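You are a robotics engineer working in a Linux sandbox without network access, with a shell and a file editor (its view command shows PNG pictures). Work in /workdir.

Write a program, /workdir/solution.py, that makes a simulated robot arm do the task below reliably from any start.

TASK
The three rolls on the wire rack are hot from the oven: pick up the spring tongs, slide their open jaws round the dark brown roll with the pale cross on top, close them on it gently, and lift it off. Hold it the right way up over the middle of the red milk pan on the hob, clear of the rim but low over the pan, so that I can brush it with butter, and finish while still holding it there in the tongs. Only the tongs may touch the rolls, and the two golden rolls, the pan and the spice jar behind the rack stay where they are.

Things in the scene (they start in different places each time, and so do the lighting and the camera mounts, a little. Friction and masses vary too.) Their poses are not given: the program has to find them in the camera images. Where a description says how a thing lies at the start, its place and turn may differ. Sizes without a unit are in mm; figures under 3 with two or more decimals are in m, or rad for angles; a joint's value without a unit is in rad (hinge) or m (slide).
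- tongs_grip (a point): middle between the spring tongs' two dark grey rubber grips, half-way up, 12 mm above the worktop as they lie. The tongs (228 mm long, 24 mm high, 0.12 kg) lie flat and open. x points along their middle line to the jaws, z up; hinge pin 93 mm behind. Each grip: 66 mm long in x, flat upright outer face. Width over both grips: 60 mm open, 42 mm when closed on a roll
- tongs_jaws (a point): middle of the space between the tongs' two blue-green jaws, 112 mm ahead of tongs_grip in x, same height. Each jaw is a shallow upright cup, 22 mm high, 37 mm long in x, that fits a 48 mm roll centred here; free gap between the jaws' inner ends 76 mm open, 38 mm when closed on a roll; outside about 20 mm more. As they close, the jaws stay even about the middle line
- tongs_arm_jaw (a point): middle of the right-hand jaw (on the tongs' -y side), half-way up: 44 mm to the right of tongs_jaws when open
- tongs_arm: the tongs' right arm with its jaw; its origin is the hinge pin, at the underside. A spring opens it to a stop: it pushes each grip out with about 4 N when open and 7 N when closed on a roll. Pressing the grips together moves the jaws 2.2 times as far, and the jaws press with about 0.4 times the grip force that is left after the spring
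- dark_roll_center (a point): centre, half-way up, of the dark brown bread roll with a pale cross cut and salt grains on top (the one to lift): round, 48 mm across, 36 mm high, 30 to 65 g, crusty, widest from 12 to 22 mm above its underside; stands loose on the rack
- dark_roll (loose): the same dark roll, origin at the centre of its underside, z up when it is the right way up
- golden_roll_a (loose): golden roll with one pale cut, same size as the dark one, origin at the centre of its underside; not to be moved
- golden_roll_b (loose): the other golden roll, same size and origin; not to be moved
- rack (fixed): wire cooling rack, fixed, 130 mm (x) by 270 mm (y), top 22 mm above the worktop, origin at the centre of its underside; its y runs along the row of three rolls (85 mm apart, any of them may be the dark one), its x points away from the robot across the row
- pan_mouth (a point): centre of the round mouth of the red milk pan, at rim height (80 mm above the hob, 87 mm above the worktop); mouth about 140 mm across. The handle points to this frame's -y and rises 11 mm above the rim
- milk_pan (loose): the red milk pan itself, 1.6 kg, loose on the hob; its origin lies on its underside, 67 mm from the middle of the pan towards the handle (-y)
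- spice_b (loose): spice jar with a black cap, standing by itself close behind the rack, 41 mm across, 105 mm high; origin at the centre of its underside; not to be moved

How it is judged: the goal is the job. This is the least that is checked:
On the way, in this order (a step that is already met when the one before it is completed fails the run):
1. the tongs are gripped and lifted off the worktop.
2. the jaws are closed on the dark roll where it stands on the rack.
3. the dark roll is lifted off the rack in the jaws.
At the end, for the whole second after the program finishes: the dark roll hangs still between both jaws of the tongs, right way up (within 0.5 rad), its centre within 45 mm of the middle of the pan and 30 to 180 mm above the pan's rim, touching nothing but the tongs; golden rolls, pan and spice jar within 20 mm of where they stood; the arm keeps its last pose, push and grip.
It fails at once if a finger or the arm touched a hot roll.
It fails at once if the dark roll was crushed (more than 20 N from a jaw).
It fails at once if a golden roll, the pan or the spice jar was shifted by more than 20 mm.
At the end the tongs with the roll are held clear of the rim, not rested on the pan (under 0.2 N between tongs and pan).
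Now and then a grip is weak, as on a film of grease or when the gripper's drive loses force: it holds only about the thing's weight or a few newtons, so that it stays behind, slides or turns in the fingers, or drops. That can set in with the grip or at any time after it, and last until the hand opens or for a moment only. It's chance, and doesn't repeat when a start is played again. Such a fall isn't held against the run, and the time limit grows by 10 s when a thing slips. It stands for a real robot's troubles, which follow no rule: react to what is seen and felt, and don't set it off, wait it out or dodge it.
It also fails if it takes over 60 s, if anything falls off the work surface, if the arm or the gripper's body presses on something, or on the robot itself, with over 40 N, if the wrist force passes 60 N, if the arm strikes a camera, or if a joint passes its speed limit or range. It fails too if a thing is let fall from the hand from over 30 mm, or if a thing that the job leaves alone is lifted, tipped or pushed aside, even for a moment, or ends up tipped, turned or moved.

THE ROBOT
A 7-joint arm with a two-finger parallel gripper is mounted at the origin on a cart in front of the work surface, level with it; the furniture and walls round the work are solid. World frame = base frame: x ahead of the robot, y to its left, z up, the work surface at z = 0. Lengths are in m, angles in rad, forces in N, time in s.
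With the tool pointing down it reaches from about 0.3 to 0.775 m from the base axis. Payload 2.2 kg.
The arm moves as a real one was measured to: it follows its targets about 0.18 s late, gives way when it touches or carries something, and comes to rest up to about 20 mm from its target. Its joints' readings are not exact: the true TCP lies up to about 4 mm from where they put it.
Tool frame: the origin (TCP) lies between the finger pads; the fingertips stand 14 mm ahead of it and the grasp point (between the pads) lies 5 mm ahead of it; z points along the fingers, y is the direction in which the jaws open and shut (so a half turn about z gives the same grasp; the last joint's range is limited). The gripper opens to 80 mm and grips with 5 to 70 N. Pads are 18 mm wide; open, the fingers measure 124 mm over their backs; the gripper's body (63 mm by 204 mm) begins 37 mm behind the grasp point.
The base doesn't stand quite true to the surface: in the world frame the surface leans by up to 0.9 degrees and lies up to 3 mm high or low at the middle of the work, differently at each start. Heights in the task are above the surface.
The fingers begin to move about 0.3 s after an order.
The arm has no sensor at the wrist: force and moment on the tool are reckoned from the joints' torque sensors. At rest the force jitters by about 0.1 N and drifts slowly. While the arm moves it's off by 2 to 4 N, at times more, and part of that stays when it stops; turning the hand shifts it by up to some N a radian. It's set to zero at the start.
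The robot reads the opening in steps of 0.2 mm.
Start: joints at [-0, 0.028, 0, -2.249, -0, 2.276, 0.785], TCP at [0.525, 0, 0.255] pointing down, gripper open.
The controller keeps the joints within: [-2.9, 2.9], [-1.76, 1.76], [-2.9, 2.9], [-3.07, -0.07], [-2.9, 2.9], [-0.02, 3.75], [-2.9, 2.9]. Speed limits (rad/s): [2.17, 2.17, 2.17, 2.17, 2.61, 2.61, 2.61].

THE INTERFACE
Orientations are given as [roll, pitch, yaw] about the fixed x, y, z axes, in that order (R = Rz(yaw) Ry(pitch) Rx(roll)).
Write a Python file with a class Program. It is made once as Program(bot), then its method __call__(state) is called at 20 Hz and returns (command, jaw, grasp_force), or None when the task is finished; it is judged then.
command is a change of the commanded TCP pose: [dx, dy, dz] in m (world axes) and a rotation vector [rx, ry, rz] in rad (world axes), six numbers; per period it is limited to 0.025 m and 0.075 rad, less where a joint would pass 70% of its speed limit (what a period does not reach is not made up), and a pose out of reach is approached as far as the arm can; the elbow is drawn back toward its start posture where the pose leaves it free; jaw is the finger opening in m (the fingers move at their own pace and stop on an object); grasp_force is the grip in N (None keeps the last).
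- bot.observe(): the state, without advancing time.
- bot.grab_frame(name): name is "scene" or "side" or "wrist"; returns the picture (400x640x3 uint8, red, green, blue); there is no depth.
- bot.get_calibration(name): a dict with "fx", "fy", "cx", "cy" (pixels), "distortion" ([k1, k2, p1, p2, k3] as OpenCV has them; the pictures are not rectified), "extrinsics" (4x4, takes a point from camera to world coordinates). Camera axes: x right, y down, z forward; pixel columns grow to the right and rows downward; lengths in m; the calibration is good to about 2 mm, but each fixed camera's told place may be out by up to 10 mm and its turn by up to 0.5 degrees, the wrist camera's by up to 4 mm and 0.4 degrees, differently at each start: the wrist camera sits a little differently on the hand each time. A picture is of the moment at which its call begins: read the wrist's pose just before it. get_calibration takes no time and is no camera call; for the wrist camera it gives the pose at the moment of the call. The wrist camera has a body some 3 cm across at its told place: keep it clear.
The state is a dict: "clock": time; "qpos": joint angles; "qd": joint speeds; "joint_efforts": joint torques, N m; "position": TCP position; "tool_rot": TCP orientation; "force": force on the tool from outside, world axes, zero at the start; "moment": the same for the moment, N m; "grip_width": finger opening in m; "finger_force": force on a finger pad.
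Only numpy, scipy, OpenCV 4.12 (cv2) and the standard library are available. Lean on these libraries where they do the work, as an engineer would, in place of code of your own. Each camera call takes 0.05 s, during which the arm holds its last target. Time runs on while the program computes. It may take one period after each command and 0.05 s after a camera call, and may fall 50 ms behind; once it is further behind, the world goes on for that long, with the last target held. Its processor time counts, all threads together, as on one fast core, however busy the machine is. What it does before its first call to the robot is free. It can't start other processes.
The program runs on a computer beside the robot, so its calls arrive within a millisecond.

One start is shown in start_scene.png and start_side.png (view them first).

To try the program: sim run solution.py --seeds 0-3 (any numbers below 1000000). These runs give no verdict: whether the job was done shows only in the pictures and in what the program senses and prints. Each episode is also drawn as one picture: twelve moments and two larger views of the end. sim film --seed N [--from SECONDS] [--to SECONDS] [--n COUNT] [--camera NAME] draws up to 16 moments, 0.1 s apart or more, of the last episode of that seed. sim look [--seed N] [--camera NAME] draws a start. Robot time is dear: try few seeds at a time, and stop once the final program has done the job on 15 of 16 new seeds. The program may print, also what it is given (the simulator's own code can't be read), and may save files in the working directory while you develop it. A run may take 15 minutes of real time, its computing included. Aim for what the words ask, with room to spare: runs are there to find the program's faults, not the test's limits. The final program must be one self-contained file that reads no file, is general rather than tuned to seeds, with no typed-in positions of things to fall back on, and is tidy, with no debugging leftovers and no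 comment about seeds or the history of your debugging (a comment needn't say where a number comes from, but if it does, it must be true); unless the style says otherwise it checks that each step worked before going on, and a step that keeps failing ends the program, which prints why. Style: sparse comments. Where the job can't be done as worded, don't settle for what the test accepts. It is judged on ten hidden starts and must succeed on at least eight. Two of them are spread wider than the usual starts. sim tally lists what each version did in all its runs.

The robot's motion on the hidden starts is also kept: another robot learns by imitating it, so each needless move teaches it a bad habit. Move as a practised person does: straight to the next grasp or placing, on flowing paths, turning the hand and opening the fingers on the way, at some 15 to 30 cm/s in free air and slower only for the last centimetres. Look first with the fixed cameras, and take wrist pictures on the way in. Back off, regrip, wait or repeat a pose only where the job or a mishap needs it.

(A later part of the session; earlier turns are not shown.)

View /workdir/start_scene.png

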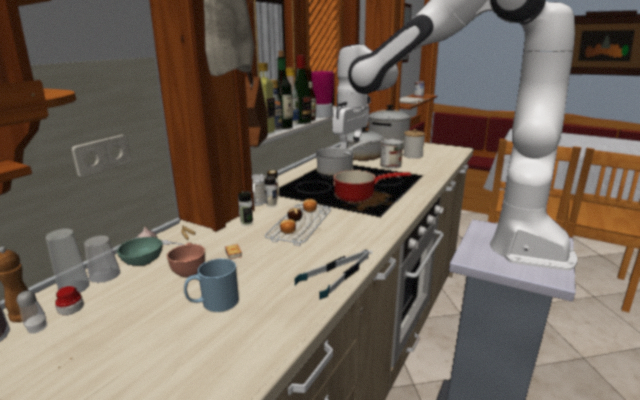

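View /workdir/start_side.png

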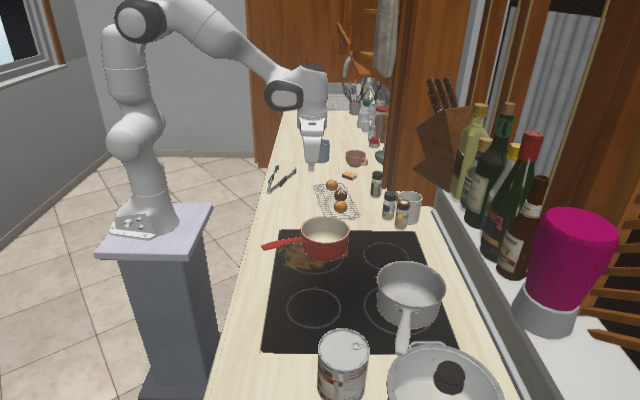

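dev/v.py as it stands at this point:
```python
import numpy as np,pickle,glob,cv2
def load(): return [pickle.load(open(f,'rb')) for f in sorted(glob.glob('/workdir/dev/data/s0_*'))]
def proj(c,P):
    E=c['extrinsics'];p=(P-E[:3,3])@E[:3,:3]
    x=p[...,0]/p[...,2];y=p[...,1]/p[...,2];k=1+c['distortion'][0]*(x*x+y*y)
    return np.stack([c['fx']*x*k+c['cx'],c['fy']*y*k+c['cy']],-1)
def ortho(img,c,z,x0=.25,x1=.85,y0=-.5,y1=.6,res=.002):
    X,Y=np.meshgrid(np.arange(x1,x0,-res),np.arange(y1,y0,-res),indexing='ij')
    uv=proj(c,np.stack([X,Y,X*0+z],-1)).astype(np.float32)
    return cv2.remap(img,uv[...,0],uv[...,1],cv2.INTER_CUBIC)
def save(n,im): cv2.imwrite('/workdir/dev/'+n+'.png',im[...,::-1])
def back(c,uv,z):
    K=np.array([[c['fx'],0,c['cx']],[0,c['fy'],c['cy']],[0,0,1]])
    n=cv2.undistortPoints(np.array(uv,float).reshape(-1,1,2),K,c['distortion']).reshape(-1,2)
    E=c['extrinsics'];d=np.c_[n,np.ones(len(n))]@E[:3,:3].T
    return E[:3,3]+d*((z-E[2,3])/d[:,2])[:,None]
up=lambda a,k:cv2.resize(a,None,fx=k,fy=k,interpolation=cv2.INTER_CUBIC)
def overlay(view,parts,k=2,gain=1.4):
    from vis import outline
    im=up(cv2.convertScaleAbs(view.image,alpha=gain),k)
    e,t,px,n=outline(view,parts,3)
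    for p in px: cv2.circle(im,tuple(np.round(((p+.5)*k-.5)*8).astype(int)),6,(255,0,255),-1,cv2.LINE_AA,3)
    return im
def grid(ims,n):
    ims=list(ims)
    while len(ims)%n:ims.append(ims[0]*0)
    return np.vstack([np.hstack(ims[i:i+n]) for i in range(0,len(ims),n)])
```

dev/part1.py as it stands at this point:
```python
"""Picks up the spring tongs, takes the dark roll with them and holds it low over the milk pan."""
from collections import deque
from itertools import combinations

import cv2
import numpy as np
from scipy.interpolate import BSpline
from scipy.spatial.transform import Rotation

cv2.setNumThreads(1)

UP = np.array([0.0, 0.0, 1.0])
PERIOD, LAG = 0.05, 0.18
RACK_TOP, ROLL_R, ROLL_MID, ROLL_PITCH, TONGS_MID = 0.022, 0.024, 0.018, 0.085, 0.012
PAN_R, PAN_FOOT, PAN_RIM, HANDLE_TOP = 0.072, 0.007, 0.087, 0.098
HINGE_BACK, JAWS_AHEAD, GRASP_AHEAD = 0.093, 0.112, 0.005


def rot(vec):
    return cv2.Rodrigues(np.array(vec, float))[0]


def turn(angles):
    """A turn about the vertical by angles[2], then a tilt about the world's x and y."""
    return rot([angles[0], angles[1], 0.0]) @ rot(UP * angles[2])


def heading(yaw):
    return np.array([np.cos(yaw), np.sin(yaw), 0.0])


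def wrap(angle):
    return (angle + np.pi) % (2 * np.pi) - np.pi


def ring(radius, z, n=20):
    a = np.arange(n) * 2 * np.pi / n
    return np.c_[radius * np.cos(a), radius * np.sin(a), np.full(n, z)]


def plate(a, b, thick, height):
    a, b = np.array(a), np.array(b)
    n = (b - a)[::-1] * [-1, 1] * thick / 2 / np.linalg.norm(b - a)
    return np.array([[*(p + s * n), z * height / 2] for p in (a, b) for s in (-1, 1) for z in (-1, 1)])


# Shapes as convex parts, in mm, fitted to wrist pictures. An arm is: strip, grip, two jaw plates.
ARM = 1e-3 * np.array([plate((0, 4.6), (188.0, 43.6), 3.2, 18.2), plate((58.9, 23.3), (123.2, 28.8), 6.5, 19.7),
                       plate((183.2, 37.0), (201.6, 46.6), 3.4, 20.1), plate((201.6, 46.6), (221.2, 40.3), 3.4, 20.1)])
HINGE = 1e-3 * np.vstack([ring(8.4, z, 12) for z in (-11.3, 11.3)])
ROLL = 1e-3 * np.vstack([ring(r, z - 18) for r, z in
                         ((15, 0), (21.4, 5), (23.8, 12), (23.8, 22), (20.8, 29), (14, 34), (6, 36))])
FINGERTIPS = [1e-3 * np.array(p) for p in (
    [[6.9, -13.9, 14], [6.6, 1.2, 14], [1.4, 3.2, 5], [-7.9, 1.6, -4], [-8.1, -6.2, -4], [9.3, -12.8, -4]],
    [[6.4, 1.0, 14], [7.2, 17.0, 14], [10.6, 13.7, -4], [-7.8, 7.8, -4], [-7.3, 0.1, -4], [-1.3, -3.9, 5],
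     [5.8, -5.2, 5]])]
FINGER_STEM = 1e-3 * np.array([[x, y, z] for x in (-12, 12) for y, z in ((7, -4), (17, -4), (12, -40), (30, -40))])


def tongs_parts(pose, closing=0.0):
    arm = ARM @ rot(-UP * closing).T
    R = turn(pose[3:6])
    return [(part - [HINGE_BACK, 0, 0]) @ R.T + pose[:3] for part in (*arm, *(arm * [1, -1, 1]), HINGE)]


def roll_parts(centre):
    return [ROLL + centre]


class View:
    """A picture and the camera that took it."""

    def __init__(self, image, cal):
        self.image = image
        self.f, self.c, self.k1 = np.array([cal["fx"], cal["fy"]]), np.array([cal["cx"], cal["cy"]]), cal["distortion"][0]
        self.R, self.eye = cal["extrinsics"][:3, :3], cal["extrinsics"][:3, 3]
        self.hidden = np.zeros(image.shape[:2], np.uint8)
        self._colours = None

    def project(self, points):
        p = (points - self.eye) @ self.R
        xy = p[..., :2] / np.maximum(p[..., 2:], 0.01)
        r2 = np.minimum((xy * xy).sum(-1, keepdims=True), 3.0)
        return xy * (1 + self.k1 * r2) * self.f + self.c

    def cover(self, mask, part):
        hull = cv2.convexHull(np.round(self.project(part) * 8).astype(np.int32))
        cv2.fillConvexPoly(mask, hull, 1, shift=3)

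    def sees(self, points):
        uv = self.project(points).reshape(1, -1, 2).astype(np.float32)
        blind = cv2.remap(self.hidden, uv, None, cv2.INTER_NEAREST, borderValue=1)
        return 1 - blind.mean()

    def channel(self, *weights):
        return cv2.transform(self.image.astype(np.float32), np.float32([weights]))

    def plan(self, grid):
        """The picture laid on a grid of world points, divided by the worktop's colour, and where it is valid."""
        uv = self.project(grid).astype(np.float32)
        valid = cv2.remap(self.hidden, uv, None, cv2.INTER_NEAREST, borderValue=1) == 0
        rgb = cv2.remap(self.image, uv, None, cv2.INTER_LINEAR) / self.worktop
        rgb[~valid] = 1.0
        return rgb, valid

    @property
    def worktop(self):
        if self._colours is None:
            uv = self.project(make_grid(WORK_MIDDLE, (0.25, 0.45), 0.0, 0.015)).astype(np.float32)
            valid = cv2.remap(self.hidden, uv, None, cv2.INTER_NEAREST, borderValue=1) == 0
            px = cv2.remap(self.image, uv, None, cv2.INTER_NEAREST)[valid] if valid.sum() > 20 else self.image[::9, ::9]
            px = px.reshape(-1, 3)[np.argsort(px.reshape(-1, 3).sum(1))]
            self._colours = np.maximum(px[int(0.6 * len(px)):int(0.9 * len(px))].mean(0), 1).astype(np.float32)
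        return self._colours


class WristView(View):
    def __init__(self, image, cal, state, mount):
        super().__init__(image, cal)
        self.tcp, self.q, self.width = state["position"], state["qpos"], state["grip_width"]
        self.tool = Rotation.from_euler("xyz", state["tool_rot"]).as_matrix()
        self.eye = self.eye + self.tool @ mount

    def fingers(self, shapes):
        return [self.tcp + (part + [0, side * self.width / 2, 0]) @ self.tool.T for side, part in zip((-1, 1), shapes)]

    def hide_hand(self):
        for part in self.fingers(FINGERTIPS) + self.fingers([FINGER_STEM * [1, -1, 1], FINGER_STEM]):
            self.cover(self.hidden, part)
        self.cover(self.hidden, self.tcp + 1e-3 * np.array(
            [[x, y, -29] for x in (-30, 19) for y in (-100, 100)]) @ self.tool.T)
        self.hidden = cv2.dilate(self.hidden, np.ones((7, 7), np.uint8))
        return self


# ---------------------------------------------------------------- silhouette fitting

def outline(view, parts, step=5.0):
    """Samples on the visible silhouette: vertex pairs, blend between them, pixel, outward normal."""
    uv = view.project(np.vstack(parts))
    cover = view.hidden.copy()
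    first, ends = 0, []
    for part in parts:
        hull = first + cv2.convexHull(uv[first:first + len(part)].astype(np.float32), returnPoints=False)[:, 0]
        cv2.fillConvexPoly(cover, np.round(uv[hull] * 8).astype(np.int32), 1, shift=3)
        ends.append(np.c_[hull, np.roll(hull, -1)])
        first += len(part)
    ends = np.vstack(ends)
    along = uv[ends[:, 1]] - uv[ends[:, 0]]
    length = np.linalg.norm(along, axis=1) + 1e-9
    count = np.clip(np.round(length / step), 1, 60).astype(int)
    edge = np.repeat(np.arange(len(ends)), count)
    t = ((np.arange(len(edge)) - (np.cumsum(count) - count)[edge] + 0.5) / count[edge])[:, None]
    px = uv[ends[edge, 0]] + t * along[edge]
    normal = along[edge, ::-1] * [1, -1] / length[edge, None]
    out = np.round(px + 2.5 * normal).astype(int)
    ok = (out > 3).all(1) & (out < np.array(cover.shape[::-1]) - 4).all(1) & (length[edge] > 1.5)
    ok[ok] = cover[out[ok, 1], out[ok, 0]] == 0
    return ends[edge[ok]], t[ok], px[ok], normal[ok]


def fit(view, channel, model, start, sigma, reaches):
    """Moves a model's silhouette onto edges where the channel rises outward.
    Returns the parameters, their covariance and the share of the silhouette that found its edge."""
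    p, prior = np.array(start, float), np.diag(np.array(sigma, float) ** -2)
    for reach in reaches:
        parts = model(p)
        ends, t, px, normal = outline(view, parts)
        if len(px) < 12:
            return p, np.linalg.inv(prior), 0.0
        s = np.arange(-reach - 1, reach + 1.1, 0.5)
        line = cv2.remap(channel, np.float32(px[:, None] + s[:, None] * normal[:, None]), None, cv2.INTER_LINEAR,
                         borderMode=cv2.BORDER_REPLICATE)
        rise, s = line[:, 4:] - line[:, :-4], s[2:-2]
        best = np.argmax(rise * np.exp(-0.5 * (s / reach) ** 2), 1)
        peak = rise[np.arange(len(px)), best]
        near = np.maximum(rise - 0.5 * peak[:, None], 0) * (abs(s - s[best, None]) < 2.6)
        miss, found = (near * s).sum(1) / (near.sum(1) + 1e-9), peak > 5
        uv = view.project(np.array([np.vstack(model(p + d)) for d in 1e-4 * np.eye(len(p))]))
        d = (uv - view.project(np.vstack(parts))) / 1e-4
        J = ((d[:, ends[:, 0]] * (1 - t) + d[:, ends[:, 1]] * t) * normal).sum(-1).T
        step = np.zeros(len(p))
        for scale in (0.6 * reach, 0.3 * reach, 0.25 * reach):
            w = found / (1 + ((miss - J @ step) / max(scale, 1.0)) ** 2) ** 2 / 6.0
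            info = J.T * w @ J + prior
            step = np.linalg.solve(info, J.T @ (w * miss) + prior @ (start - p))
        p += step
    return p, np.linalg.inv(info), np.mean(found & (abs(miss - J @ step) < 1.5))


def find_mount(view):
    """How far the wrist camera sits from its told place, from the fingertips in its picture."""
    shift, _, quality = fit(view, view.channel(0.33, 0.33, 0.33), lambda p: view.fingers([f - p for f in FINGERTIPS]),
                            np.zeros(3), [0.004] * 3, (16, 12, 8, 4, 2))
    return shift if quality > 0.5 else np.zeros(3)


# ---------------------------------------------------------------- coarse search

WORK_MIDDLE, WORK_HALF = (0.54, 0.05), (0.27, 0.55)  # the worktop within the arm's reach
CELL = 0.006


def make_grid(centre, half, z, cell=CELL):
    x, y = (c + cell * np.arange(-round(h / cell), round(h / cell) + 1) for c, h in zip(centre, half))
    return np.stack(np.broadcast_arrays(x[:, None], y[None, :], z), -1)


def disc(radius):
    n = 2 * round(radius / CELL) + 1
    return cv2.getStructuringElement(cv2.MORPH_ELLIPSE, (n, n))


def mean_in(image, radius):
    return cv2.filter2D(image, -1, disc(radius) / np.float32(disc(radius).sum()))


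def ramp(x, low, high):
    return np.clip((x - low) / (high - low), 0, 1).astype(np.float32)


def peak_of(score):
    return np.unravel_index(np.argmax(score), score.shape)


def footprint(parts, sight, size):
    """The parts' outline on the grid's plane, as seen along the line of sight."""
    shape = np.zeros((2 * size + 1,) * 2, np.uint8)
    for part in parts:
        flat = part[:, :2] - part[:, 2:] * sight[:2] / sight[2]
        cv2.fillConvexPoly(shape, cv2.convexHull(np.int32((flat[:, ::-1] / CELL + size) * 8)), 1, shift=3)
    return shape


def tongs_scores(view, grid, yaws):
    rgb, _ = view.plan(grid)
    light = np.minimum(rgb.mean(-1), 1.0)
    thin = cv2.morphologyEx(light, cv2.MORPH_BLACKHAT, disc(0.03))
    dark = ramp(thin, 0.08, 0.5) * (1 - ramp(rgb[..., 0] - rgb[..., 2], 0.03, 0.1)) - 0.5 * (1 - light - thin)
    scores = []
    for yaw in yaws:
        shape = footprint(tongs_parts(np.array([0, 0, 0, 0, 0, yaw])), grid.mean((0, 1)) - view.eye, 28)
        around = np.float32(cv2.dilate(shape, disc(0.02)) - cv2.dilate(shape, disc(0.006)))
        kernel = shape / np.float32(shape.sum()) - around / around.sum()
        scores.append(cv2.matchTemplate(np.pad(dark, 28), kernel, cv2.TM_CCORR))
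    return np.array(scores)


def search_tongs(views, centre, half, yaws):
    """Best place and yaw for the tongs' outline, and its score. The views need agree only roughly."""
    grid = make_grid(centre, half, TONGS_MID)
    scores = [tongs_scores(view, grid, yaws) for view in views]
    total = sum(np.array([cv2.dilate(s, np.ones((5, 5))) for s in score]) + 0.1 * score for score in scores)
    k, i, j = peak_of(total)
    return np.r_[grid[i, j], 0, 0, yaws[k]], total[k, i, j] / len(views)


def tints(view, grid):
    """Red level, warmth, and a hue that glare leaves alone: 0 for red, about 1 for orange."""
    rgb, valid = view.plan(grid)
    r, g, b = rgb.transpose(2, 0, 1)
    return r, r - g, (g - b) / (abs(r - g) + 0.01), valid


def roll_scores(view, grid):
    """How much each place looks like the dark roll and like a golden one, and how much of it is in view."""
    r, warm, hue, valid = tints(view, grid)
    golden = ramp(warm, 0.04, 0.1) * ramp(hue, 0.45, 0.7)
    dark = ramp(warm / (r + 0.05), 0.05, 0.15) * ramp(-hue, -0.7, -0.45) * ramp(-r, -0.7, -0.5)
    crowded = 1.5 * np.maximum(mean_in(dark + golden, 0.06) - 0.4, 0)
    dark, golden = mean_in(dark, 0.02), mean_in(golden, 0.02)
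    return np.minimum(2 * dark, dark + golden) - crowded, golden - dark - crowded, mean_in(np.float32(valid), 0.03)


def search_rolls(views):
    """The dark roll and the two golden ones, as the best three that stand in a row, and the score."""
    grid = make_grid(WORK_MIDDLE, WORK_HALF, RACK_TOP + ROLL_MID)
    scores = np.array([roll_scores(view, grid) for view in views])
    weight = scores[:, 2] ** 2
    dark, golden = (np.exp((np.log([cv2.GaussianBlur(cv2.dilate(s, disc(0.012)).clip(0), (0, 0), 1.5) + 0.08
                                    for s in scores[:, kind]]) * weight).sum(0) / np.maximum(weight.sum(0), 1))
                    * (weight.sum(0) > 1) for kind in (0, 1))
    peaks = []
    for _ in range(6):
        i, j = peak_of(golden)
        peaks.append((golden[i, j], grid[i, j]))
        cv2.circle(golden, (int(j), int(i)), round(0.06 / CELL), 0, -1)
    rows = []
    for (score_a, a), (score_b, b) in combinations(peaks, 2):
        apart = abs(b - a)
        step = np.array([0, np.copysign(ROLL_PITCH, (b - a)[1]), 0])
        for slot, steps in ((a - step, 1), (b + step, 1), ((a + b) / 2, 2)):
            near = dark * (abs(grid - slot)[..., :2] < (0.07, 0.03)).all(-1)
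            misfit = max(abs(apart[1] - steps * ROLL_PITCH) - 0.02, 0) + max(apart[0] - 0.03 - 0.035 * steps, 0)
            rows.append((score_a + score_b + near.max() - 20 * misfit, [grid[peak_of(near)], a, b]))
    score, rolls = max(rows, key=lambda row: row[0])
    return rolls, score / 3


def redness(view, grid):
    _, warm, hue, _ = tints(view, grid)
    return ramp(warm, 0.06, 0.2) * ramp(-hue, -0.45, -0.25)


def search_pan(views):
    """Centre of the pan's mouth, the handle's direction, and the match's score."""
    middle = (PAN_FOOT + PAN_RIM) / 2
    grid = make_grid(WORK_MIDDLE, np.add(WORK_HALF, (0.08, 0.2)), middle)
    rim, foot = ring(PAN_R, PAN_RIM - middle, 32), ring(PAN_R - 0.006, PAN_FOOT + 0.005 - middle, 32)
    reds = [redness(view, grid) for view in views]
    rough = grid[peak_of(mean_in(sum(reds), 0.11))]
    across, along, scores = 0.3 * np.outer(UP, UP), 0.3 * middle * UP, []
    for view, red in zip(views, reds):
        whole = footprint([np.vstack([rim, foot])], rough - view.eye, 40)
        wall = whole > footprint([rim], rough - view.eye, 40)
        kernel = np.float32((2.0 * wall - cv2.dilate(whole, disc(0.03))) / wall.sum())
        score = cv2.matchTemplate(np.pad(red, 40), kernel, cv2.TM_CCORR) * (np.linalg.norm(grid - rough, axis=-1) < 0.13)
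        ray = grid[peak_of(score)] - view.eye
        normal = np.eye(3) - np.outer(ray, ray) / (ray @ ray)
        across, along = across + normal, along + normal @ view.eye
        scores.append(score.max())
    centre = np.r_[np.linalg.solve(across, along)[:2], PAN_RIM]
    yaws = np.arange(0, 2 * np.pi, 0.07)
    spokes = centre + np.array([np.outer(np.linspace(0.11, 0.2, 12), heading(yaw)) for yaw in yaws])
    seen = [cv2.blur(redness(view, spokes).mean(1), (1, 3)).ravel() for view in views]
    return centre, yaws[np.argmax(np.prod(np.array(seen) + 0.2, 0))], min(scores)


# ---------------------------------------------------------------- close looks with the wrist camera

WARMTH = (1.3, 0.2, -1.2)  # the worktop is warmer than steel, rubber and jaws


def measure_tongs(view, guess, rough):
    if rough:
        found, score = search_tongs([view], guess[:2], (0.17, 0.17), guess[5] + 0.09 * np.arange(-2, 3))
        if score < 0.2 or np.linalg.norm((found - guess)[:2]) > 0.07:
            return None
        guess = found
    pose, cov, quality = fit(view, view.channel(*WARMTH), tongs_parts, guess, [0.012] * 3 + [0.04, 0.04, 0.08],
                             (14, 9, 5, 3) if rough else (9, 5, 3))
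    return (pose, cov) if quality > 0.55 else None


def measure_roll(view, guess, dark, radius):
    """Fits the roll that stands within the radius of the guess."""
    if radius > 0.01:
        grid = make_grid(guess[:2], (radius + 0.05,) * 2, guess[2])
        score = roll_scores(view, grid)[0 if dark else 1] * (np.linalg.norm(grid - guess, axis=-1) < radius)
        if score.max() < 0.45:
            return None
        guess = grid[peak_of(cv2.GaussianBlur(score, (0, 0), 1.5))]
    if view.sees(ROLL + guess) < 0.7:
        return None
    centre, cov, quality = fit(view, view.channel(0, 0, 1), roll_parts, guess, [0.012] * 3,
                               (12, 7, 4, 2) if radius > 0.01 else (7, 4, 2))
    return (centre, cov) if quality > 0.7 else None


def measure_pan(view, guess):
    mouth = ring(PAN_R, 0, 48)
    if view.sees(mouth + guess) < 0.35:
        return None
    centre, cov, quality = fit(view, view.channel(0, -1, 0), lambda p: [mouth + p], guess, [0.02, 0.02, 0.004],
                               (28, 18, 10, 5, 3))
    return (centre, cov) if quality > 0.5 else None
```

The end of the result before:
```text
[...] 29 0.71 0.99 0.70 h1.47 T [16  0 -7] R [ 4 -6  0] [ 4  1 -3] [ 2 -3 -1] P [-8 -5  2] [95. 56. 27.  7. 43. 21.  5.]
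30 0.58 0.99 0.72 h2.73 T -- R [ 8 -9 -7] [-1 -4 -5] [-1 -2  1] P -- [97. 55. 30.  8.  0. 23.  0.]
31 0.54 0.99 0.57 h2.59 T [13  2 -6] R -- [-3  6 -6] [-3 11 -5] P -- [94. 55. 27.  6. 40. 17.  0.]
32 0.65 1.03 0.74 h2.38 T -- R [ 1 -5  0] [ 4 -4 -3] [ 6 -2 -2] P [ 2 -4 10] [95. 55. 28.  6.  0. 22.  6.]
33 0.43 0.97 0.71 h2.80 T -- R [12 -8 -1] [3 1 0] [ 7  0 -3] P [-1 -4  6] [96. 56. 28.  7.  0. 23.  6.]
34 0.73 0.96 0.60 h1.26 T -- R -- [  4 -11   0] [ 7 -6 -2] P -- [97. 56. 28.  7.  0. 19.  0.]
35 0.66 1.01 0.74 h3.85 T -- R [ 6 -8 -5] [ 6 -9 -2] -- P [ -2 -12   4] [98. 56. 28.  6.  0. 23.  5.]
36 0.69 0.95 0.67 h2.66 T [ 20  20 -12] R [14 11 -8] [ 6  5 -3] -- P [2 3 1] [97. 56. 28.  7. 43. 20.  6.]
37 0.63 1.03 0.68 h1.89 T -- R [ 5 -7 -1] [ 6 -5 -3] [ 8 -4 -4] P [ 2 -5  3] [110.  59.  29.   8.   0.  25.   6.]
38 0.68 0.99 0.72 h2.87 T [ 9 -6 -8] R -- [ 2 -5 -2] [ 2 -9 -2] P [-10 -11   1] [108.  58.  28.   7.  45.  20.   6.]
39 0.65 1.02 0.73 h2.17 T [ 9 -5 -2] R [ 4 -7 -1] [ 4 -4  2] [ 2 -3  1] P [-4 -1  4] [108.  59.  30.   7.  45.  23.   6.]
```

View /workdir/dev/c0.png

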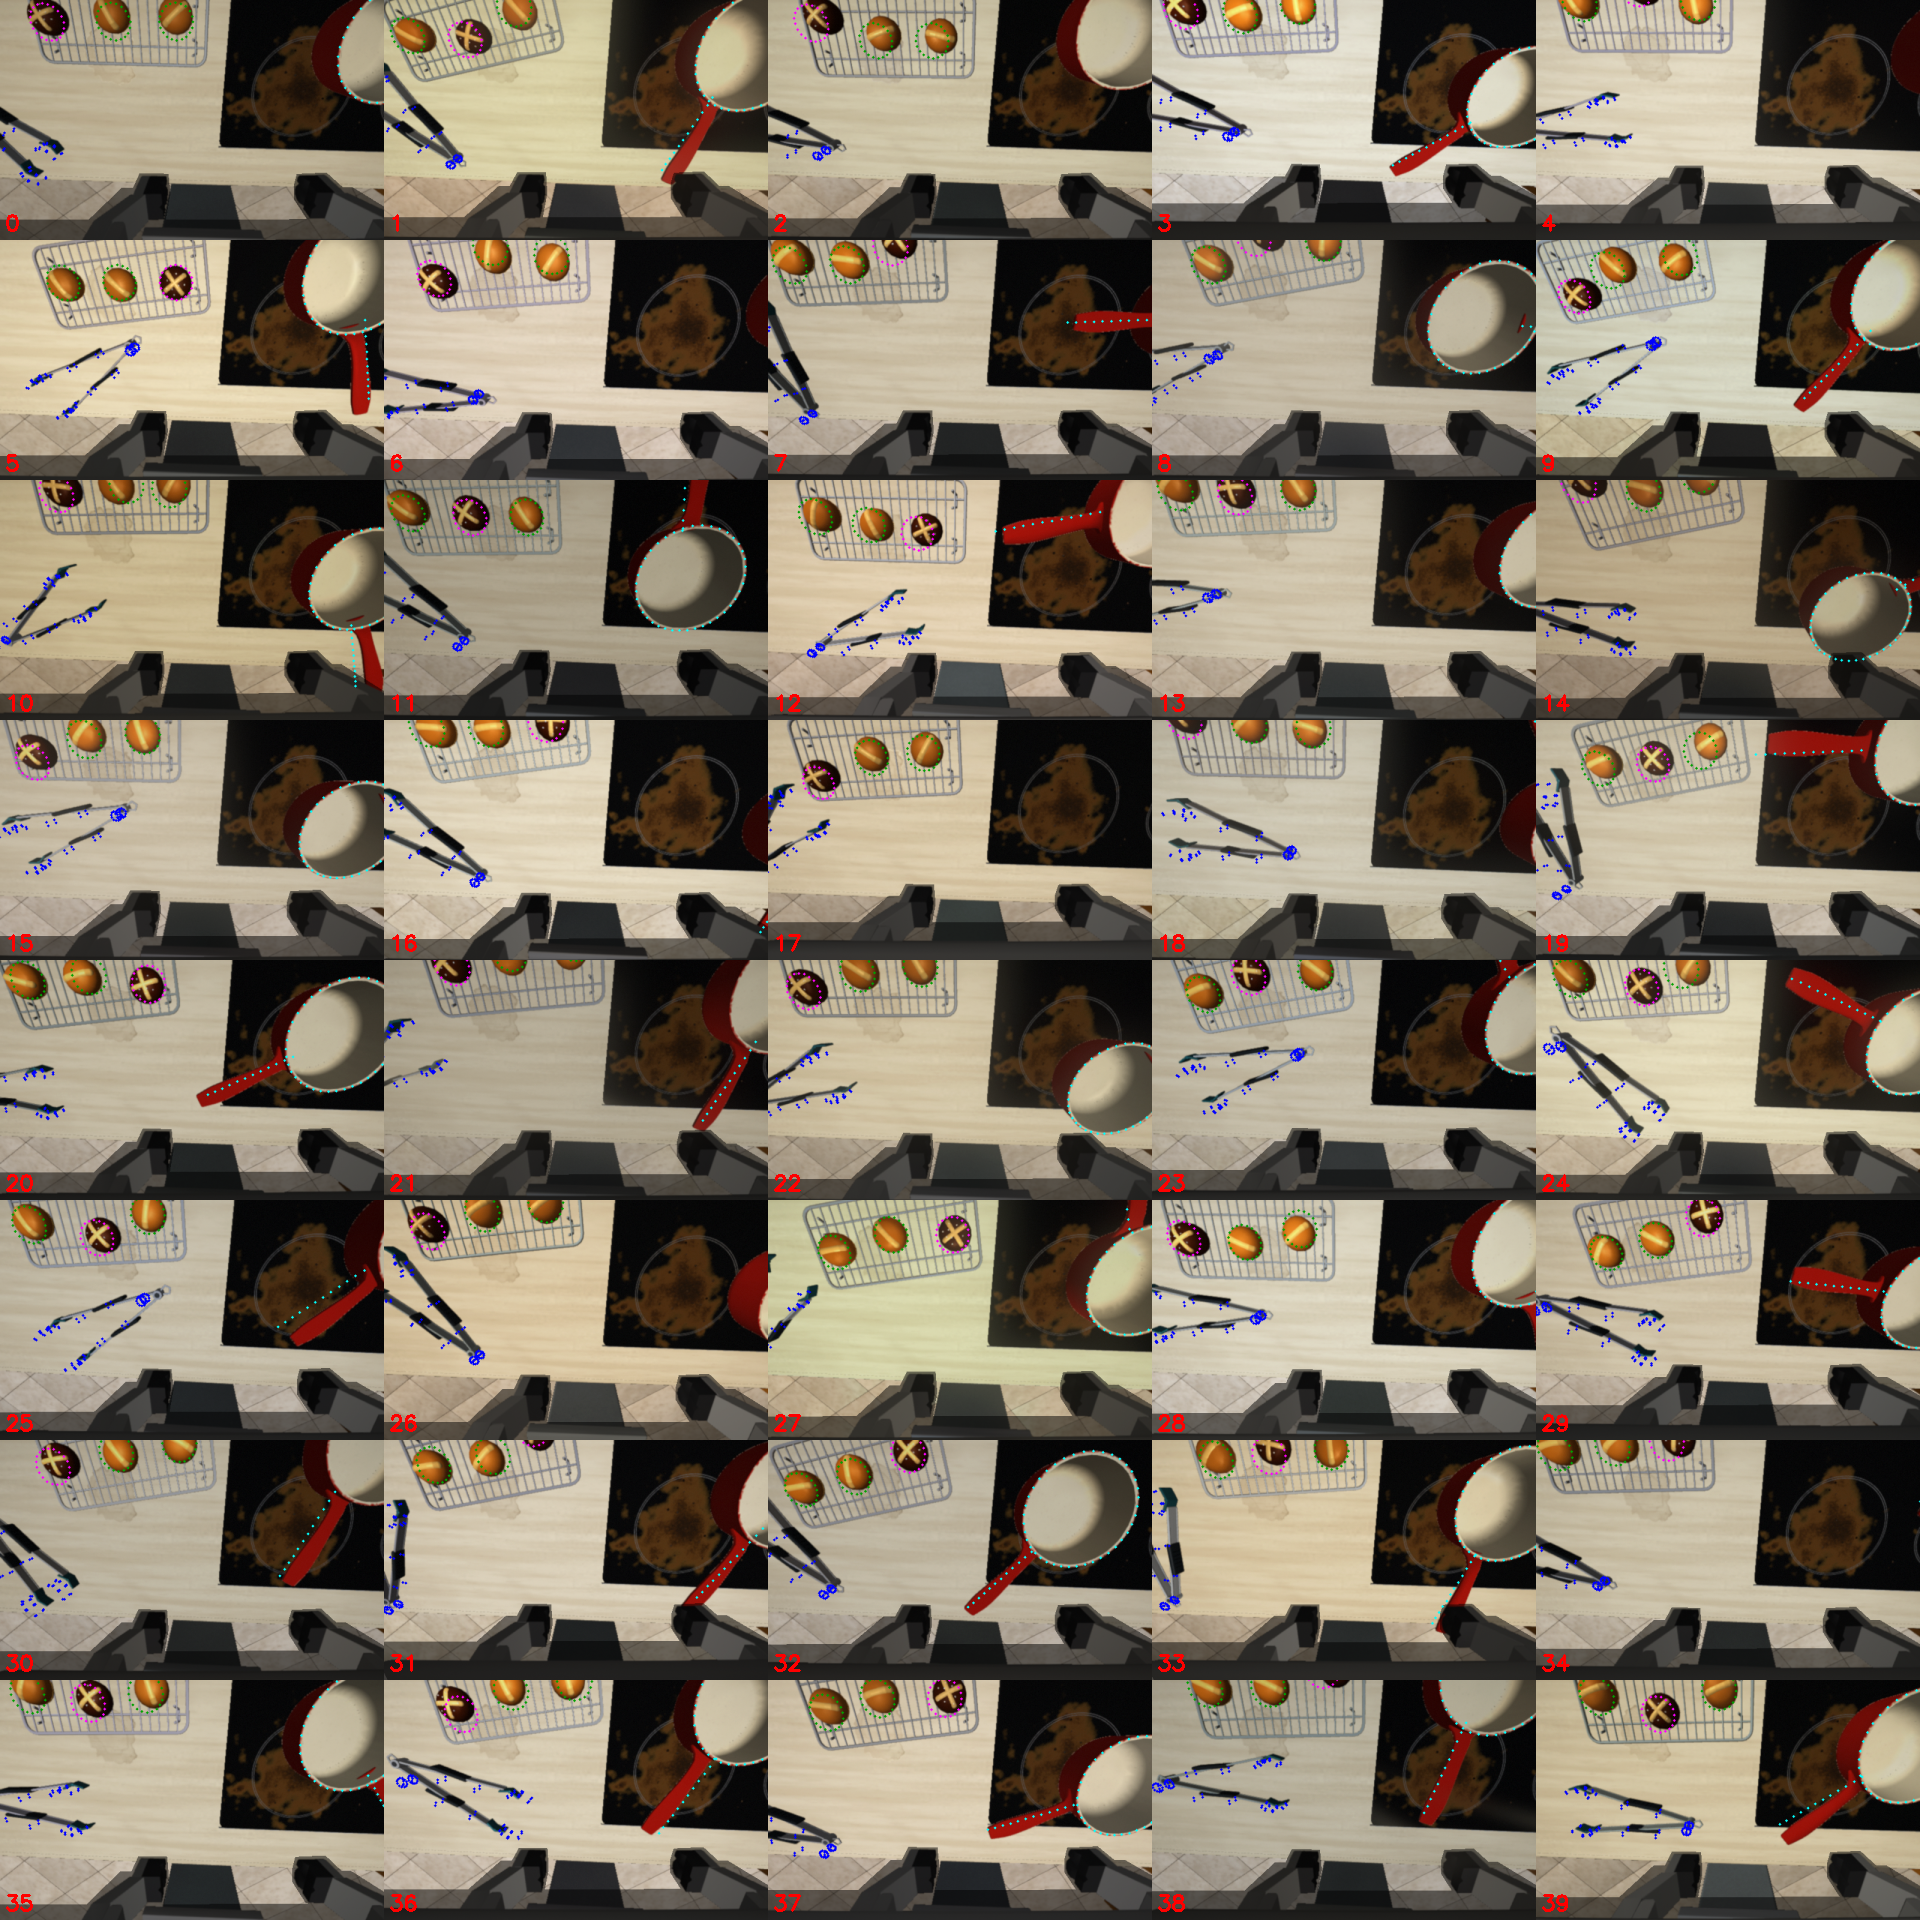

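```bash
cd /workdir/dev; python3 - <<'E'
s=open('part1.py').read()
s=s.replace('PAN_R, PAN_FOOT, PAN_RIM, HANDLE_TOP = 0.072','PAN_R, PAN_FOOT, PAN_RIM, HANDLE_TOP = 0.073')
s=s.replace('''        rise, s = line[:, 4:] - line[:, :-4], s[2:-2]
''','''        rise, s = line[:, 4:] - line[:, :-4], s[2:-2]
        if rise.ndim == 3:
            rise = np.linalg.norm(rise, axis=2)
''')
s=s.replace('''where the channel rises outward.
''','''where the channel rises outward (with several channels: changes).
''')
s=s.replace('np.float32([weights])','np.float32(weights).reshape(-1, 3)')
open('part1.py','w').write(s)
E
cat > part2.py <<'E'


def measure_held(view, frame, guess):
    """The tongs' pose in the hand's frame and how far they are closed; None if they are not seen there."""
    def model(p):
        return [view.tcp + part @ frame.T for part in tongs_parts(p, p[6])]

    channels = view.channel((0.2, 0.2, 0.2), (1.3, 0, -1.3))
    best = (0.0, None)
    for pitch in (0.0, 0.12, -0.12, 0.25, -0.25, 0.4, -0.4, 0.6, -0.6):
        start = np.r_[guess[:4], guess[4] + pitch, guess[5], closing_at(view.width, guess[0])]
        held, _, quality = fit(view, channels, model, start, [0.003, 0.001, 0.002, 0.01, 0.08, 0.02, 0.003], (12, 6, 3))
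        best = max(best, (quality, held), key=lambda b: b[0])
        if quality > 0.65:
            break
    return best[1] if best[0] > 0.5 else None


def closing_at(width, ahead):
    """The arms' angle from open. The pads bear with their front edges, or their rear ones once past parallel."""
    s = HINGE_BACK - ahead + np.array([-0.008, 0.008])
    return max(((0.0214 + 0.0865 * s - width / 2) / s).max(), 0.0)


# ---------------------------------------------------------------- what is known of the world

LINKS = ((0, 0.333, 0), (0, 0, -1), (0, 0.316, 1), (0.0825, 0, 1), (-0.0825, 0.384, -1), (0, 0, 1), (0.088, 0, 1))


def jacobian(q, point):
    R, origin, columns = np.eye(3), np.zeros(3), []
    for (a, d, twist), angle in zip(LINKS, q):
        origin = origin + a * R[:, 0]
        R = R @ rot([twist * np.pi / 2, 0, 0]) @ rot(UP * angle)
        origin = origin + d * R[:, 2]
        columns.append((origin, R[:, 2]))
    origins, axes = np.array(columns).transpose(1, 0, 2)
    return np.c_[np.cross(axes, point - origins), axes].T


class Survey:
    """Kalman filter over the joints' reading errors, the wrist camera's turn, the worktop's plane and the things."""
    JOINTS, CAMERA, PLANE = slice(0, 7), slice(7, 10), slice(10, 13)

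    def __init__(self):
        self.x = np.zeros(13)
        self.P = np.diag([0.002, 0.004, 0.004, 0.004, 0.01, 0.008, 0.02, 0.004, 0.004, 0.004, 0.004, 0.008, 0.008]) ** 2
        self.slots, self.looks = {}, {}

    def __getitem__(self, name):
        return self.x[self.slots[name]].copy()

    def put(self, name, pose, height, slack=0.001):
        """Enters a roughly known thing that stands at a given height over the worktop."""
        n, k = len(self.x), len(pose)
        self.slots[name], self.looks[name] = slice(n, n + k), 0
        self.x = np.r_[self.x, pose]
        self.P = block_diag(self.P, np.diag([0.02, 0.02, 0.05, 0.2, 0.2, 0.15][:k]) ** 2)
        H = np.zeros((3, n + k))
        H[:, self.PLANE] = -np.array([[1, *(pose[:2] - WORK_MIDDLE)], [0, 0, 1], [0, -1, 0]])
        rows = 3 if k == 6 else 1
        H[:rows, n + 2:n + 2 + rows] = np.eye(rows)
        noise = np.diag([slack, 4 * slack, 4 * slack][:rows]) ** 2
        self.update(H[:rows], np.array([height, 0, 0])[:rows], noise)

    def update(self, H, value, noise):
        gain = np.linalg.solve(H @ self.P @ H.T + noise, H @ self.P).T
        self.x = self.x + gain @ (value - H @ self.x)
        self.P = self.P - gain @ H @ self.P
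        self.P = (self.P + self.P.T) / 2

    def sighting(self, view, name):
        """The matrix that gives the pose at which the thing appears in this view."""
        pose = self[name]
        H = np.zeros((6, len(self.x)))
        H[:, self.JOINTS] = -jacobian(view.q, pose[:3])
        H[:, self.CAMERA] = -np.c_[np.cross(view.tool.T, pose[:3] - view.tcp), view.tool.T].T
        H = H[:len(pose)]
        H[:, self.slots[name]] = np.eye(len(pose))
        return H

    def expected(self, view, name):
        return self.sighting(view, name) @ self.x

    def observe(self, view, name, measured):
        if measured is None:
            return
        pose, cov = measured
        ray = pose[:3] - view.eye
        noise = np.diag([0.0003 + 0.003 * np.linalg.norm(ray)] * 3 + [0.01, 0.01, 0.004]) ** 2
        noise[:3, :3] += np.outer(ray, ray) * 0.008 ** 2
        self.update(self.sighting(view, name), pose, cov + noise[:len(pose), :len(pose)])
        self.looks[name] += 1

    def arm_error(self, state):
        return jacobian(state["qpos"], state["position"]) @ self.x[self.JOINTS]


# ---------------------------------------------------------------- motion

DOWN = np.diag([1.0, -1.0, -1.0])
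SPEED, ACCEL, TURN_RADIUS = 0.27, 0.7, 0.235  # turning counts as travel at this radius


def turn_between(a, b):
    return cv2.Rodrigues(b @ a.T)[0].ravel()


def wrist_fits(position, yaw):
    return abs(np.pi / 4 + np.arctan2(position[1], position[0]) - yaw) < 2.65


class Path:
    """A spline through poses (x, y, z, tilt x, tilt y, yaw), timed to ease out of its start and into its end."""

    def __init__(self, points, anchored, creep):
        points = np.array(points)
        n, degree = len(points), min(2, len(points) - 1)
        knots = np.r_[[0] * degree, np.linspace(0, 1, n - degree + 1), [1] * degree]
        share = np.arange(n) >= n - anchored
        self.samples = BSpline(knots, np.c_[points, share], degree)(np.linspace(0, 1, 200))
        d = np.diff(self.samples, axis=0)
        ds = np.maximum(np.linalg.norm(d[:, :3], axis=1), TURN_RADIUS * np.linalg.norm(d[:, 3:6], axis=1)) + 1e-7
        s = np.r_[0, np.cumsum(ds)]
        left = s[-1] - s
        bend = np.linalg.norm(np.gradient(np.gradient(self.samples[:, :3], s, axis=0), s, axis=0), axis=1)
        v = np.min([np.sqrt(2 * ACCEL * s), np.sqrt(2 * ACCEL * left), creep + 2.5 * left,
                    np.sqrt(1.5 * ACCEL / (bend + 1e-6))], 0).clip(0, SPEED)
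        for order in (1, -1):
            w, gaps = v[::order], ds[::order]
            for i in range(len(gaps)):
                w[i + 1] = min(w[i + 1], np.sqrt(w[i] ** 2 + 2 * ACCEL * gaps[i]))
        self.times = np.r_[0, np.cumsum(2 * ds / (v[1:] + v[:-1]))]
        self.duration = self.times[-1]

    def at(self, t, shift=0.0):
        row = np.array([np.interp(t, self.times, column) for column in self.samples.T])
        return row[:6] + row[6] * shift


class Arm:
    """Follows a wanted pose, and learns away the lasting error that friction and load leave."""

    def __init__(self, state):
        self.pose = np.r_[state["position"], 0, 0, state["tool_rot"][2]]
        self.sent = (self.pose[:3].copy(), turn(self.pose[3:]))
        self.bias, self.error = np.zeros(6), np.zeros(6)
        self.history = deque([(state["clock"], self.pose.copy())], maxlen=12)
        self.jaw, self.force = OPEN, GRIP_FORCE

    def command(self, state, reading_error):
        self.history.append((state["clock"] + 1e-6, self.pose.copy()))
        times, poses = zip(*self.history)
        due = np.array([np.interp(state["clock"] - LAG, times, column) for column in np.array(poses).T])
        tool = Rotation.from_euler("xyz", state["tool_rot"]).as_matrix()
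        self.error = np.r_[due[:3] - state["position"], turn_between(tool @ DOWN, turn(due[3:]))] - reading_error
        limit = np.repeat([0.025, 0.1], 3)
        self.bias = np.clip(self.bias + 0.17 * np.clip(self.error, -0.3 * limit, 0.3 * limit), -limit, limit)
        move = self.pose[:3] + self.bias[:3] - self.sent[0]
        spin = turn_between(self.sent[1], rot(self.bias[3:]) @ turn(self.pose[3:]))
        move *= min(1, 0.024 / (np.linalg.norm(move) + 1e-9))
        spin *= min(1, 0.072 / (np.linalg.norm(spin) + 1e-9))
        self.sent = (self.sent[0] + move, rot(spin) @ self.sent[1])
        return np.r_[move, spin], self.jaw, self.force


# ---------------------------------------------------------------- the job

OPEN, HOLD_WIDTH, SHUT_WIDTH, GRIP_FORCE = 0.08, 0.057, 0.033, 24.0
GRASP_SHIFT = -0.004  # along the tongs, so that the pads' front edges bear near the balance point
SLIDE = 0.06
OVER_RIM = 0.06
GOLDEN = ("golden a", "golden b")
BODY = np.array([[x, y, 0.032] for x in (-0.032, 0, 0.032) for y in np.linspace(-0.102, 0.102, 15)])


class Mishap(Exception):
    """A step did not work, but may be tried again."""


class Failure(Exception):
    """The job cannot go on."""


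class Program:
    def __init__(self, bot):
        self.bot, self.world, self.steps = bot, Survey(), self.job()
        self.state = self.arm = self.mount = self.handle = self.lens = None
        self.held = self.held_at_first = self.rest = None
        self.flip, self.last_look, self.unseen = 0.0, 0.0, 0

    def __call__(self, state):
        self.state = state
        self.arm = self.arm or Arm(state)
        try:
            next(self.steps)
        except StopIteration:
            return None
        except Failure as failure:
            print(f"Giving up: {failure}")
            return None
        return self.arm.command(self.state, self.world.arm_error(self.state))

    def job(self):
        self.look_round()
        yield from self.fetch_tongs()
        yield from self.take_roll()
        yield from self.hold_over_pan()
        print("Holding the dark roll over the pan.")

    # ---- looking

    def fixed_views(self):
        return [View(self.bot.grab_frame(name), self.bot.get_calibration(name)) for name in ("scene", "side")]

    def wrist_view(self):
        self.state, cal = self.bot.observe(), self.bot.get_calibration("wrist")
        image = self.bot.grab_frame("wrist")
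        if self.mount is None:
            self.mount = find_mount(WristView(image, cal, self.state, np.zeros(3)))
        self.last_look = self.state["clock"]
        return WristView(image, cal, self.state, self.mount).hide_hand()

    def look_round(self):
        views, self.lens = self.fixed_views(), self.wrist_view()
        self.find_tongs(views)
        rolls, score = search_rolls(views + [self.lens])
        if score < 0.5:
            raise Failure("the three rolls were not found")
        for name, centre in zip(("dark",) + GOLDEN, rolls):
            self.world.put(name, centre, RACK_TOP + ROLL_MID)
        centre, self.handle, score = search_pan(views)
        if score < 0.2:
            raise Failure("the red pan was not found")
        self.world.put("pan", centre, PAN_RIM, 0.004)
        self.see_tongs(self.lens)
        self.see_rolls(self.lens)
        self.see_pan(self.lens)
        self.state = self.bot.observe()

    def find_tongs(self, views):
        pose, score = search_tongs(views, WORK_MIDDLE, WORK_HALF, np.arange(36) * np.pi / 18)
        if score < 0.25:
            raise Failure("the tongs were not found")
        self.world.put("tongs", pose, TONGS_MID)

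    def see_tongs(self, view):
        guess, rough = self.world.expected(view, "tongs"), self.world.looks["tongs"] == 0
        if view.sees(np.vstack(tongs_parts(guess)[:8])) > (0.7 if rough else 0.3):
            self.world.observe(view, "tongs", measure_tongs(view, guess, rough))

    def see_rolls(self, view):
        for name in ("dark",) + GOLDEN:
            guess = self.world.expected(view, name)
            if view.sees(ROLL + guess) > 0.5:
                radius = 0.0 if self.world.looks[name] else 0.045
                self.world.observe(view, name, measure_roll(view, guess, name == "dark", radius))

    def see_pan(self, view):
        guess = self.world.expected(view, "pan")
        measured = measure_pan(view, guess)
        if measured is not None and np.linalg.norm(measured[0] - guess) < 0.04:
            self.world.observe(view, "pan", measured)

    def see_held(self, view):
        """Updates the tongs' pose in the hand, and masks them in the view."""
        frame = view.tool @ DOWN @ rot(UP * self.flip)
        held = measure_held(view, frame, self.held)
        self.unseen = self.unseen + 1 if held is None else 0
        if held is not None:
            self.held = held
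        for part in tongs_parts(self.held, self.held[6]):
            view.cover(view.hidden, view.tcp + part @ frame.T)
        view.hidden = cv2.dilate(view.hidden, np.ones((7, 7), np.uint8))

    def due_to_look(self):
        return self.state["clock"] - self.last_look > 0.37

    def would_see(self, pose, centre):
        """Whether a roll there is wholly in the wrist picture when the hand has this pose."""
        tool = turn(pose[3:]) @ DOWN
        return self.lens.sees(self.lens.tcp + (1.25 * ROLL + centre - pose[:3]) @ tool @ self.lens.tool.T) > 0.99

    # ---- moving

    def travel(self, points, goal=None, anchored=0, watch=None, creep=0.05):
        """Follows a spline from the present pose. Its last points move with goal(), as looks improve it."""
        path = Path([self.arm.pose, *points], anchored, creep)
        began, t, shift = self.state["clock"], 0.0, np.zeros(6)
        while t < path.duration or (goal and abs(goal() - self.arm.pose)[:3].max() > 0.001 and t < path.duration + 0.5):
            if watch:
                watch()
            t += min(self.state["clock"] + PERIOD - began - t, 1.2 * PERIOD)
            if goal:
                shift += 0.25 * (goal() - points[-1] - shift)
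            self.arm.pose = path.at(t, shift)
            yield

    def wait(self, seconds, until=None):
        end = self.state["clock"] + seconds
        while self.state["clock"] < end - 1e-3 and not (until and until()):
            yield

    def settle(self, tolerance):
        yield
        yield from self.wait(0.8, lambda: np.linalg.norm(self.arm.error[:3]) < tolerance)

    def glance(self, points):
        """Tilts the hand at the first point by the least that shows the dark roll on the way."""
        roll, options = self.world["dark"], []
        bearing = np.arctan2(*(roll - points[0][:3])[1::-1])
        for tilt in np.arange(0, 0.55, 0.09):
            tried = [points[0] + np.r_[0, 0, 0, tilt * heading(bearing - np.pi / 2)], *points[1:]]
            path = Path([self.arm.pose, *tried], 0, 0.05)
            seen = sum(self.would_see(path.at(t), roll) for t in np.arange(0.1, path.duration - 0.8, 0.1))
            options.append((seen, tried))
            if seen >= 6:
                break
        return max(options, key=lambda option: option[0])[1]

    # ---- planning

    def hand_pose(self, jaws, yaw):
        """The hand's pose that puts the jaws at this place, with the tongs level and pointing along yaw."""
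        yaw = yaw - self.held[5]
        angles = np.r_[-(rot(UP * yaw) @ [*self.held[3:5], 0])[:2], yaw]
        return np.r_[jaws - turn(angles) @ self.jaws_in_hand(self.held), angles + UP * self.flip]

    @staticmethod
    def jaws_in_hand(held):
        return held[:3] + JAWS_AHEAD * turn(held[3:6])[:, 0]

    def grasp_pose(self, turns):
        """Low on the grips, but no lower than keeps the gripper's body clear of the rolls."""
        tongs = self.world["tongs"]
        tcp = tongs[:3] + GRASP_SHIFT * heading(tongs[5]) + UP * (GRASP_AHEAD + 0.0015)
        rolls = (np.vstack([ROLL + self.world[name] for name in ("dark",) + GOLDEN]) - tcp) @ rot(UP * tongs[5])
        beside = np.linalg.norm(np.maximum(abs(rolls[:, :2]) - BODY[:, :2].max(0), 0), axis=1)
        needed = rolls[:, 2] - BODY[0, 2] + np.sqrt(np.maximum(0.007 ** 2 - beside ** 2, 0))
        lift = np.clip(needed[beside < 0.007].max(initial=0), 0, 0.007)
        return np.r_[tcp + UP * lift, 0, 0, tongs[5] + turns * np.pi]

    def choose_grasp(self):
        """Half turns of the hand for the least turning that the wrist allows, there and at the roll."""
        tongs, options = self.world["tongs"], []
        for turns in range(-3, 4):
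            yaw, flip = tongs[5] + turns * np.pi, turns % 2 * np.pi
            if wrist_fits(tongs, yaw):
                options.append((abs(yaw - self.arm.pose[5]) + abs(yaw - flip) + 0.15 * flip, turns))
        return min(options)[1]

    def choose_approach(self):
        """The direction in which the tongs and the hand slide in with the most room."""
        roll, pan = self.world["dark"], self.world["pan"]
        things = [(*self.world[name][:2], ROLL_R, self.world[name][2] + ROLL_MID) for name in GOLDEN]
        things += [(*pan[:2], PAN_R + 0.01, PAN_RIM)]
        things += [(*(pan + r * heading(self.handle))[:2], 0.025, HANDLE_TOP) for r in np.arange(0.08, 0.21, 0.02)]
        things = np.array(things)
        edge = [[x, side * y, -0.017] for side in (-1, 1)
                for x, y in [(0, 0.05)] + [(x, min(0.025 + 0.2 * x, 0.045)) for x in np.linspace(-0.09, 0.13, 23)]]
        shape = np.vstack([edge, BODY]) - self.jaws_in_hand(self.held)
        swept = np.vstack([shape - [back, 0, 0] for back in np.linspace(0, SLIDE, 4)])
        row = self.world[GOLDEN[0]] - self.world[GOLDEN[1]]
        across, options = 0.5 * np.arctan(-row[0] / row[1]), []
        for yaw in np.arange(-1.5, 1.51, 0.04):
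            hand = self.hand_pose(roll, yaw)
            if wrist_fits(hand, hand[5]) and 0.33 < np.linalg.norm(hand[:2]) < 0.75:
                points = roll + swept @ rot(UP * yaw).T
                gap = np.linalg.norm(points[:, None, :2] - things[:, :2], axis=2) - things[:, 2]
                room = np.maximum(gap, points[:, 2:] - things[:, 3]).min()
                options.append((min(room, 0.02) - 0.012 * abs(yaw - across), room, yaw))
        _, room, yaw = max(options, default=(0, -1, 0))
        if room < 0:
            raise Failure("there is no room to slide the tongs round the dark roll")
        return yaw

    # ---- steps

    def fetch_tongs(self):
        turns = self.choose_grasp()
        self.flip = turns % 2 * np.pi
        grasp, start = self.grasp_pose(turns), self.arm.pose
        way = (start + grasp) / 2
        way[2] = max(start[2] - 0.02, 0.16)
        points = self.glance([way, grasp + np.r_[0.15 * UP, 0, 0, 0], grasp + np.r_[0.05 * UP, 0, 0, 0], grasp])

        def watch():
            if self.due_to_look() and self.state["position"][2] > grasp[2] + 0.025:
                view = self.wrist_view()
                self.see_tongs(view)
                self.see_rolls(view)

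        yield from self.travel(points, lambda: self.grasp_pose(turns), 3, watch, creep=0.03)
        yield from self.settle(0.003)
        self.arm.jaw = HOLD_WIDTH
        yield from self.wait(1.2, lambda: self.state["grip_width"] < HOLD_WIDTH + 0.0008)
        tongs, self.rest = self.world["tongs"], self.arm.pose.copy()
        self.held = np.r_[-GRASP_SHIFT, 0, tongs[2] - self.rest[2], 0, 0, 0, 0]
        self.see_held(self.wrist_view())
        self.held_at_first = self.held

    def take_roll(self):
        yaw = self.choose_approach()

        def goal():
            return self.hand_pose(self.world["dark"] + 0.001 * UP, yaw)

        def watch():
            if self.due_to_look():
                view = self.wrist_view()
                self.see_held(view)
                self.see_rolls(view)

        end, start = goal(), self.arm.pose
        height = 0.125 if abs(end[5] - start[5]) > 0.7 else 0.105
        behind = end + np.r_[-SLIDE * heading(yaw) + 0.003 * UP, 0, 0, 0]
        points = [np.r_[start[:2], height, start[3:]], np.r_[behind[:2], height, behind[3:]], behind,
                  (behind + end) / 2, end]
        yield from self.travel(points, goal, 4, watch, creep=0.035)
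        yield from self.settle(0.0025)
        while self.arm.jaw > SHUT_WIDTH:
            self.arm.jaw -= 0.0016
            yield
        yield from self.wait(0.8, lambda: self.state["finger_force"] > 0.85 * GRIP_FORCE)
        self.see_held(self.wrist_view())

    def hold_over_pan(self):
        start, pan = self.arm.pose, self.world["pan"]
        yaw = start[5] - self.flip + self.held[5]
        while not wrist_fits(self.hand_pose(pan, yaw), yaw + self.flip + 0.05):
            yaw -= 0.05

        def goal():
            return self.hand_pose(self.world["pan"] + OVER_RIM * UP, yaw)

        def watch():
            if self.due_to_look():
                view = self.wrist_view()
                self.see_held(view)
                self.see_pan(view)

        end = goal()
        above = np.r_[start[:2], end[2], start[3:]]
        yield from self.travel([above, above + 0.35 * (end - above), end], goal, 1, watch, creep=0.08)
        yield from self.settle(0.004)
        yield from self.wait(0.3)
        self.see_held(self.wrist_view())
E
cat > rec.py <<'E'


import pickle, time
_P = Program
_fit = fit
FITS = []
def fit(view, channel, model, start, sigma, reaches):
    r = _fit(view, channel, model, start, sigma, reaches)
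    FITS.append((getattr(view, 'n', -1), model(r[0]), r[0], r[2]))
    return r
_obs = Survey.observe
OBS = []
def observe(s, view, name, m):
    e = s.expected(view, name); _obs(s, view, name, m)
    OBS.append((view.n, name, m, e, s[name]))
Survey.observe = observe
class Program(_P):
    def __init__(s, bot):
        super().__init__(bot); s.log = []; s.views = []; s.helds = []
    def wrist_view(s):
        v = super().wrist_view(); v.n = len(s.views)
        s.views.append(dict(image=v.image, R=v.R, eye=v.eye, f=v.f, c=v.c, k1=v.k1, tcp=v.tcp, q=v.q, tool=v.tool, width=v.width, t=s.state['clock'], hidden=v.hidden)); return v
    def see_held(s, v):
        try: super().see_held(v)
        finally: s.helds.append((v.n, s.held.copy(), s.unseen))
    def __call__(s, st):
        r = super().__call__(st)
        s.log.append((st, s.arm.pose.copy(), s.arm.error.copy(), s.arm.bias.copy(), s.arm.jaw, r))
        if r is None:
            fixed = [(s.bot.grab_frame(n), s.bot.get_calibration(n)) for n in ('scene', 'side')]
            name = 'r%d' % (time.time_ns() // 1000000 % 10**8)
            pickle.dump(dict(log=s.log, views=s.views, fits=FITS, obs=OBS, helds=s.helds, x=s.world.x, flip=s.flip, fixed=fixed, world={k: s.world[k] for k in s.world.slots}), open('/workdir/dev/data/%s.pkl' % name, 'wb'))
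            np.set_printoptions(precision=1, suppress=True, linewidth=200)
            print(name, 'flip %.0f' % s.flip, s.world.looks, 'err', s.world.x[:13] * 1e3)
        return r
E
cat > mk.sh <<'E'
cd /workdir/dev; sed -i 's/^from scipy.spatial/from scipy.linalg import block_diag\nfrom scipy.spatial/;' part1.py; awk '!(/block_diag$/ && seen++)' part1.py > t && mv t part1.py
cat part1.py part2.py > ../solution.py; cat ../solution.py rec.py > run.py
E
cat > an.py <<'E'
import sys,pickle,glob
sys.path.insert(0,'/workdir')
from v import save,grid as G,up
from solution import *
np.set_printoptions(precision=1,suppress=True,linewidth=220)
def get(n): return pickle.load(open('/workdir/dev/data/%s.pkl'%n,'rb'))
def mkview(d):
    v=WristView.__new__(WristView);v.__dict__.update(d);v._colours=None;return v
def sheet(d,out='e',sel=None,k=.6,n=5):
    ims=[]
    for i,vd in enumerate(d['views']):
        if sel is not None and i not in sel:continue
        v=mkview(vd);im=cv2.convertScaleAbs(v.image,alpha=1.2);txt=''
        for j,parts,p,q in d['fits']:
            if j==i:
                txt+=' %.2f'%q
                for px in outline(v,parts)[2]:cv2.circle(im,tuple(np.round(px).astype(int)),1,(255,0,255),-1)
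        im=cv2.resize(im,None,fx=k,fy=k,interpolation=cv2.INTER_AREA)
        ims.append(cv2.putText(im,'%d %.1fs'%(i,vd['t'])+txt,(3,im.shape[0]-6),0,.45,(255,255,0),1))
    ims+=[cv2.resize(f[0],None,fx=k,fy=k,interpolation=cv2.INTER_AREA) for f in d['fixed']]
    save(out,G(ims,n))
if __name__=='__main__':
    d=get(sys.argv[1]);o=sys.argv[2]
    if 'l' in o:
        for st,p,e,b,j,r in d['log'][::2]:print('%.2f'%st['clock'],p*[1e3,1e3,1e3,57,57,57],'e',e*1e3,'F',st['force'],'%.1f %.1f %.1f'%(j*1e3,st['grip_width']*1e3,st['finger_force']))
    if 'o' in o:
        for n,name,m,e,x in d['obs']:print(n,name,None if m is None else (m[0]-e)*1e3,x*1e3)
    if 'h' in o:
        for n,h,u in d['helds']:print(n,'%.1f'%d['views'][n]['t'],h*1e3,u,Program.jaws_in_hand(h)*1e3)
    if 's' in o:sheet(d)
E
sh mk.sh; cd ..; sim run dev/run.py --seeds 11
```

```text
seed 11: ran (12.12 s, 0.28 s of it while the program computed)
  peaks (forces smoothed over 0.04 s; joint_speed as a share of its limit): {'wrist_N': 31.71, 'joint_speed': 0.7}
  printed:
    Holding the dark roll over the pan.
    r26753382 flip 0 {'tongs': 6, 'dark': 4, 'golden a': 4, 'golden b': 5, 'pan': 0} err [ -0.1  -3.4   0.7  -0.8  13.5  -9.9 -35.6   6.1   1.9  -1.4  -5.9  -2.8  -9.6]
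seed 11 drawn, picture: /workdir/pics/film_43_11.png
1 run
```

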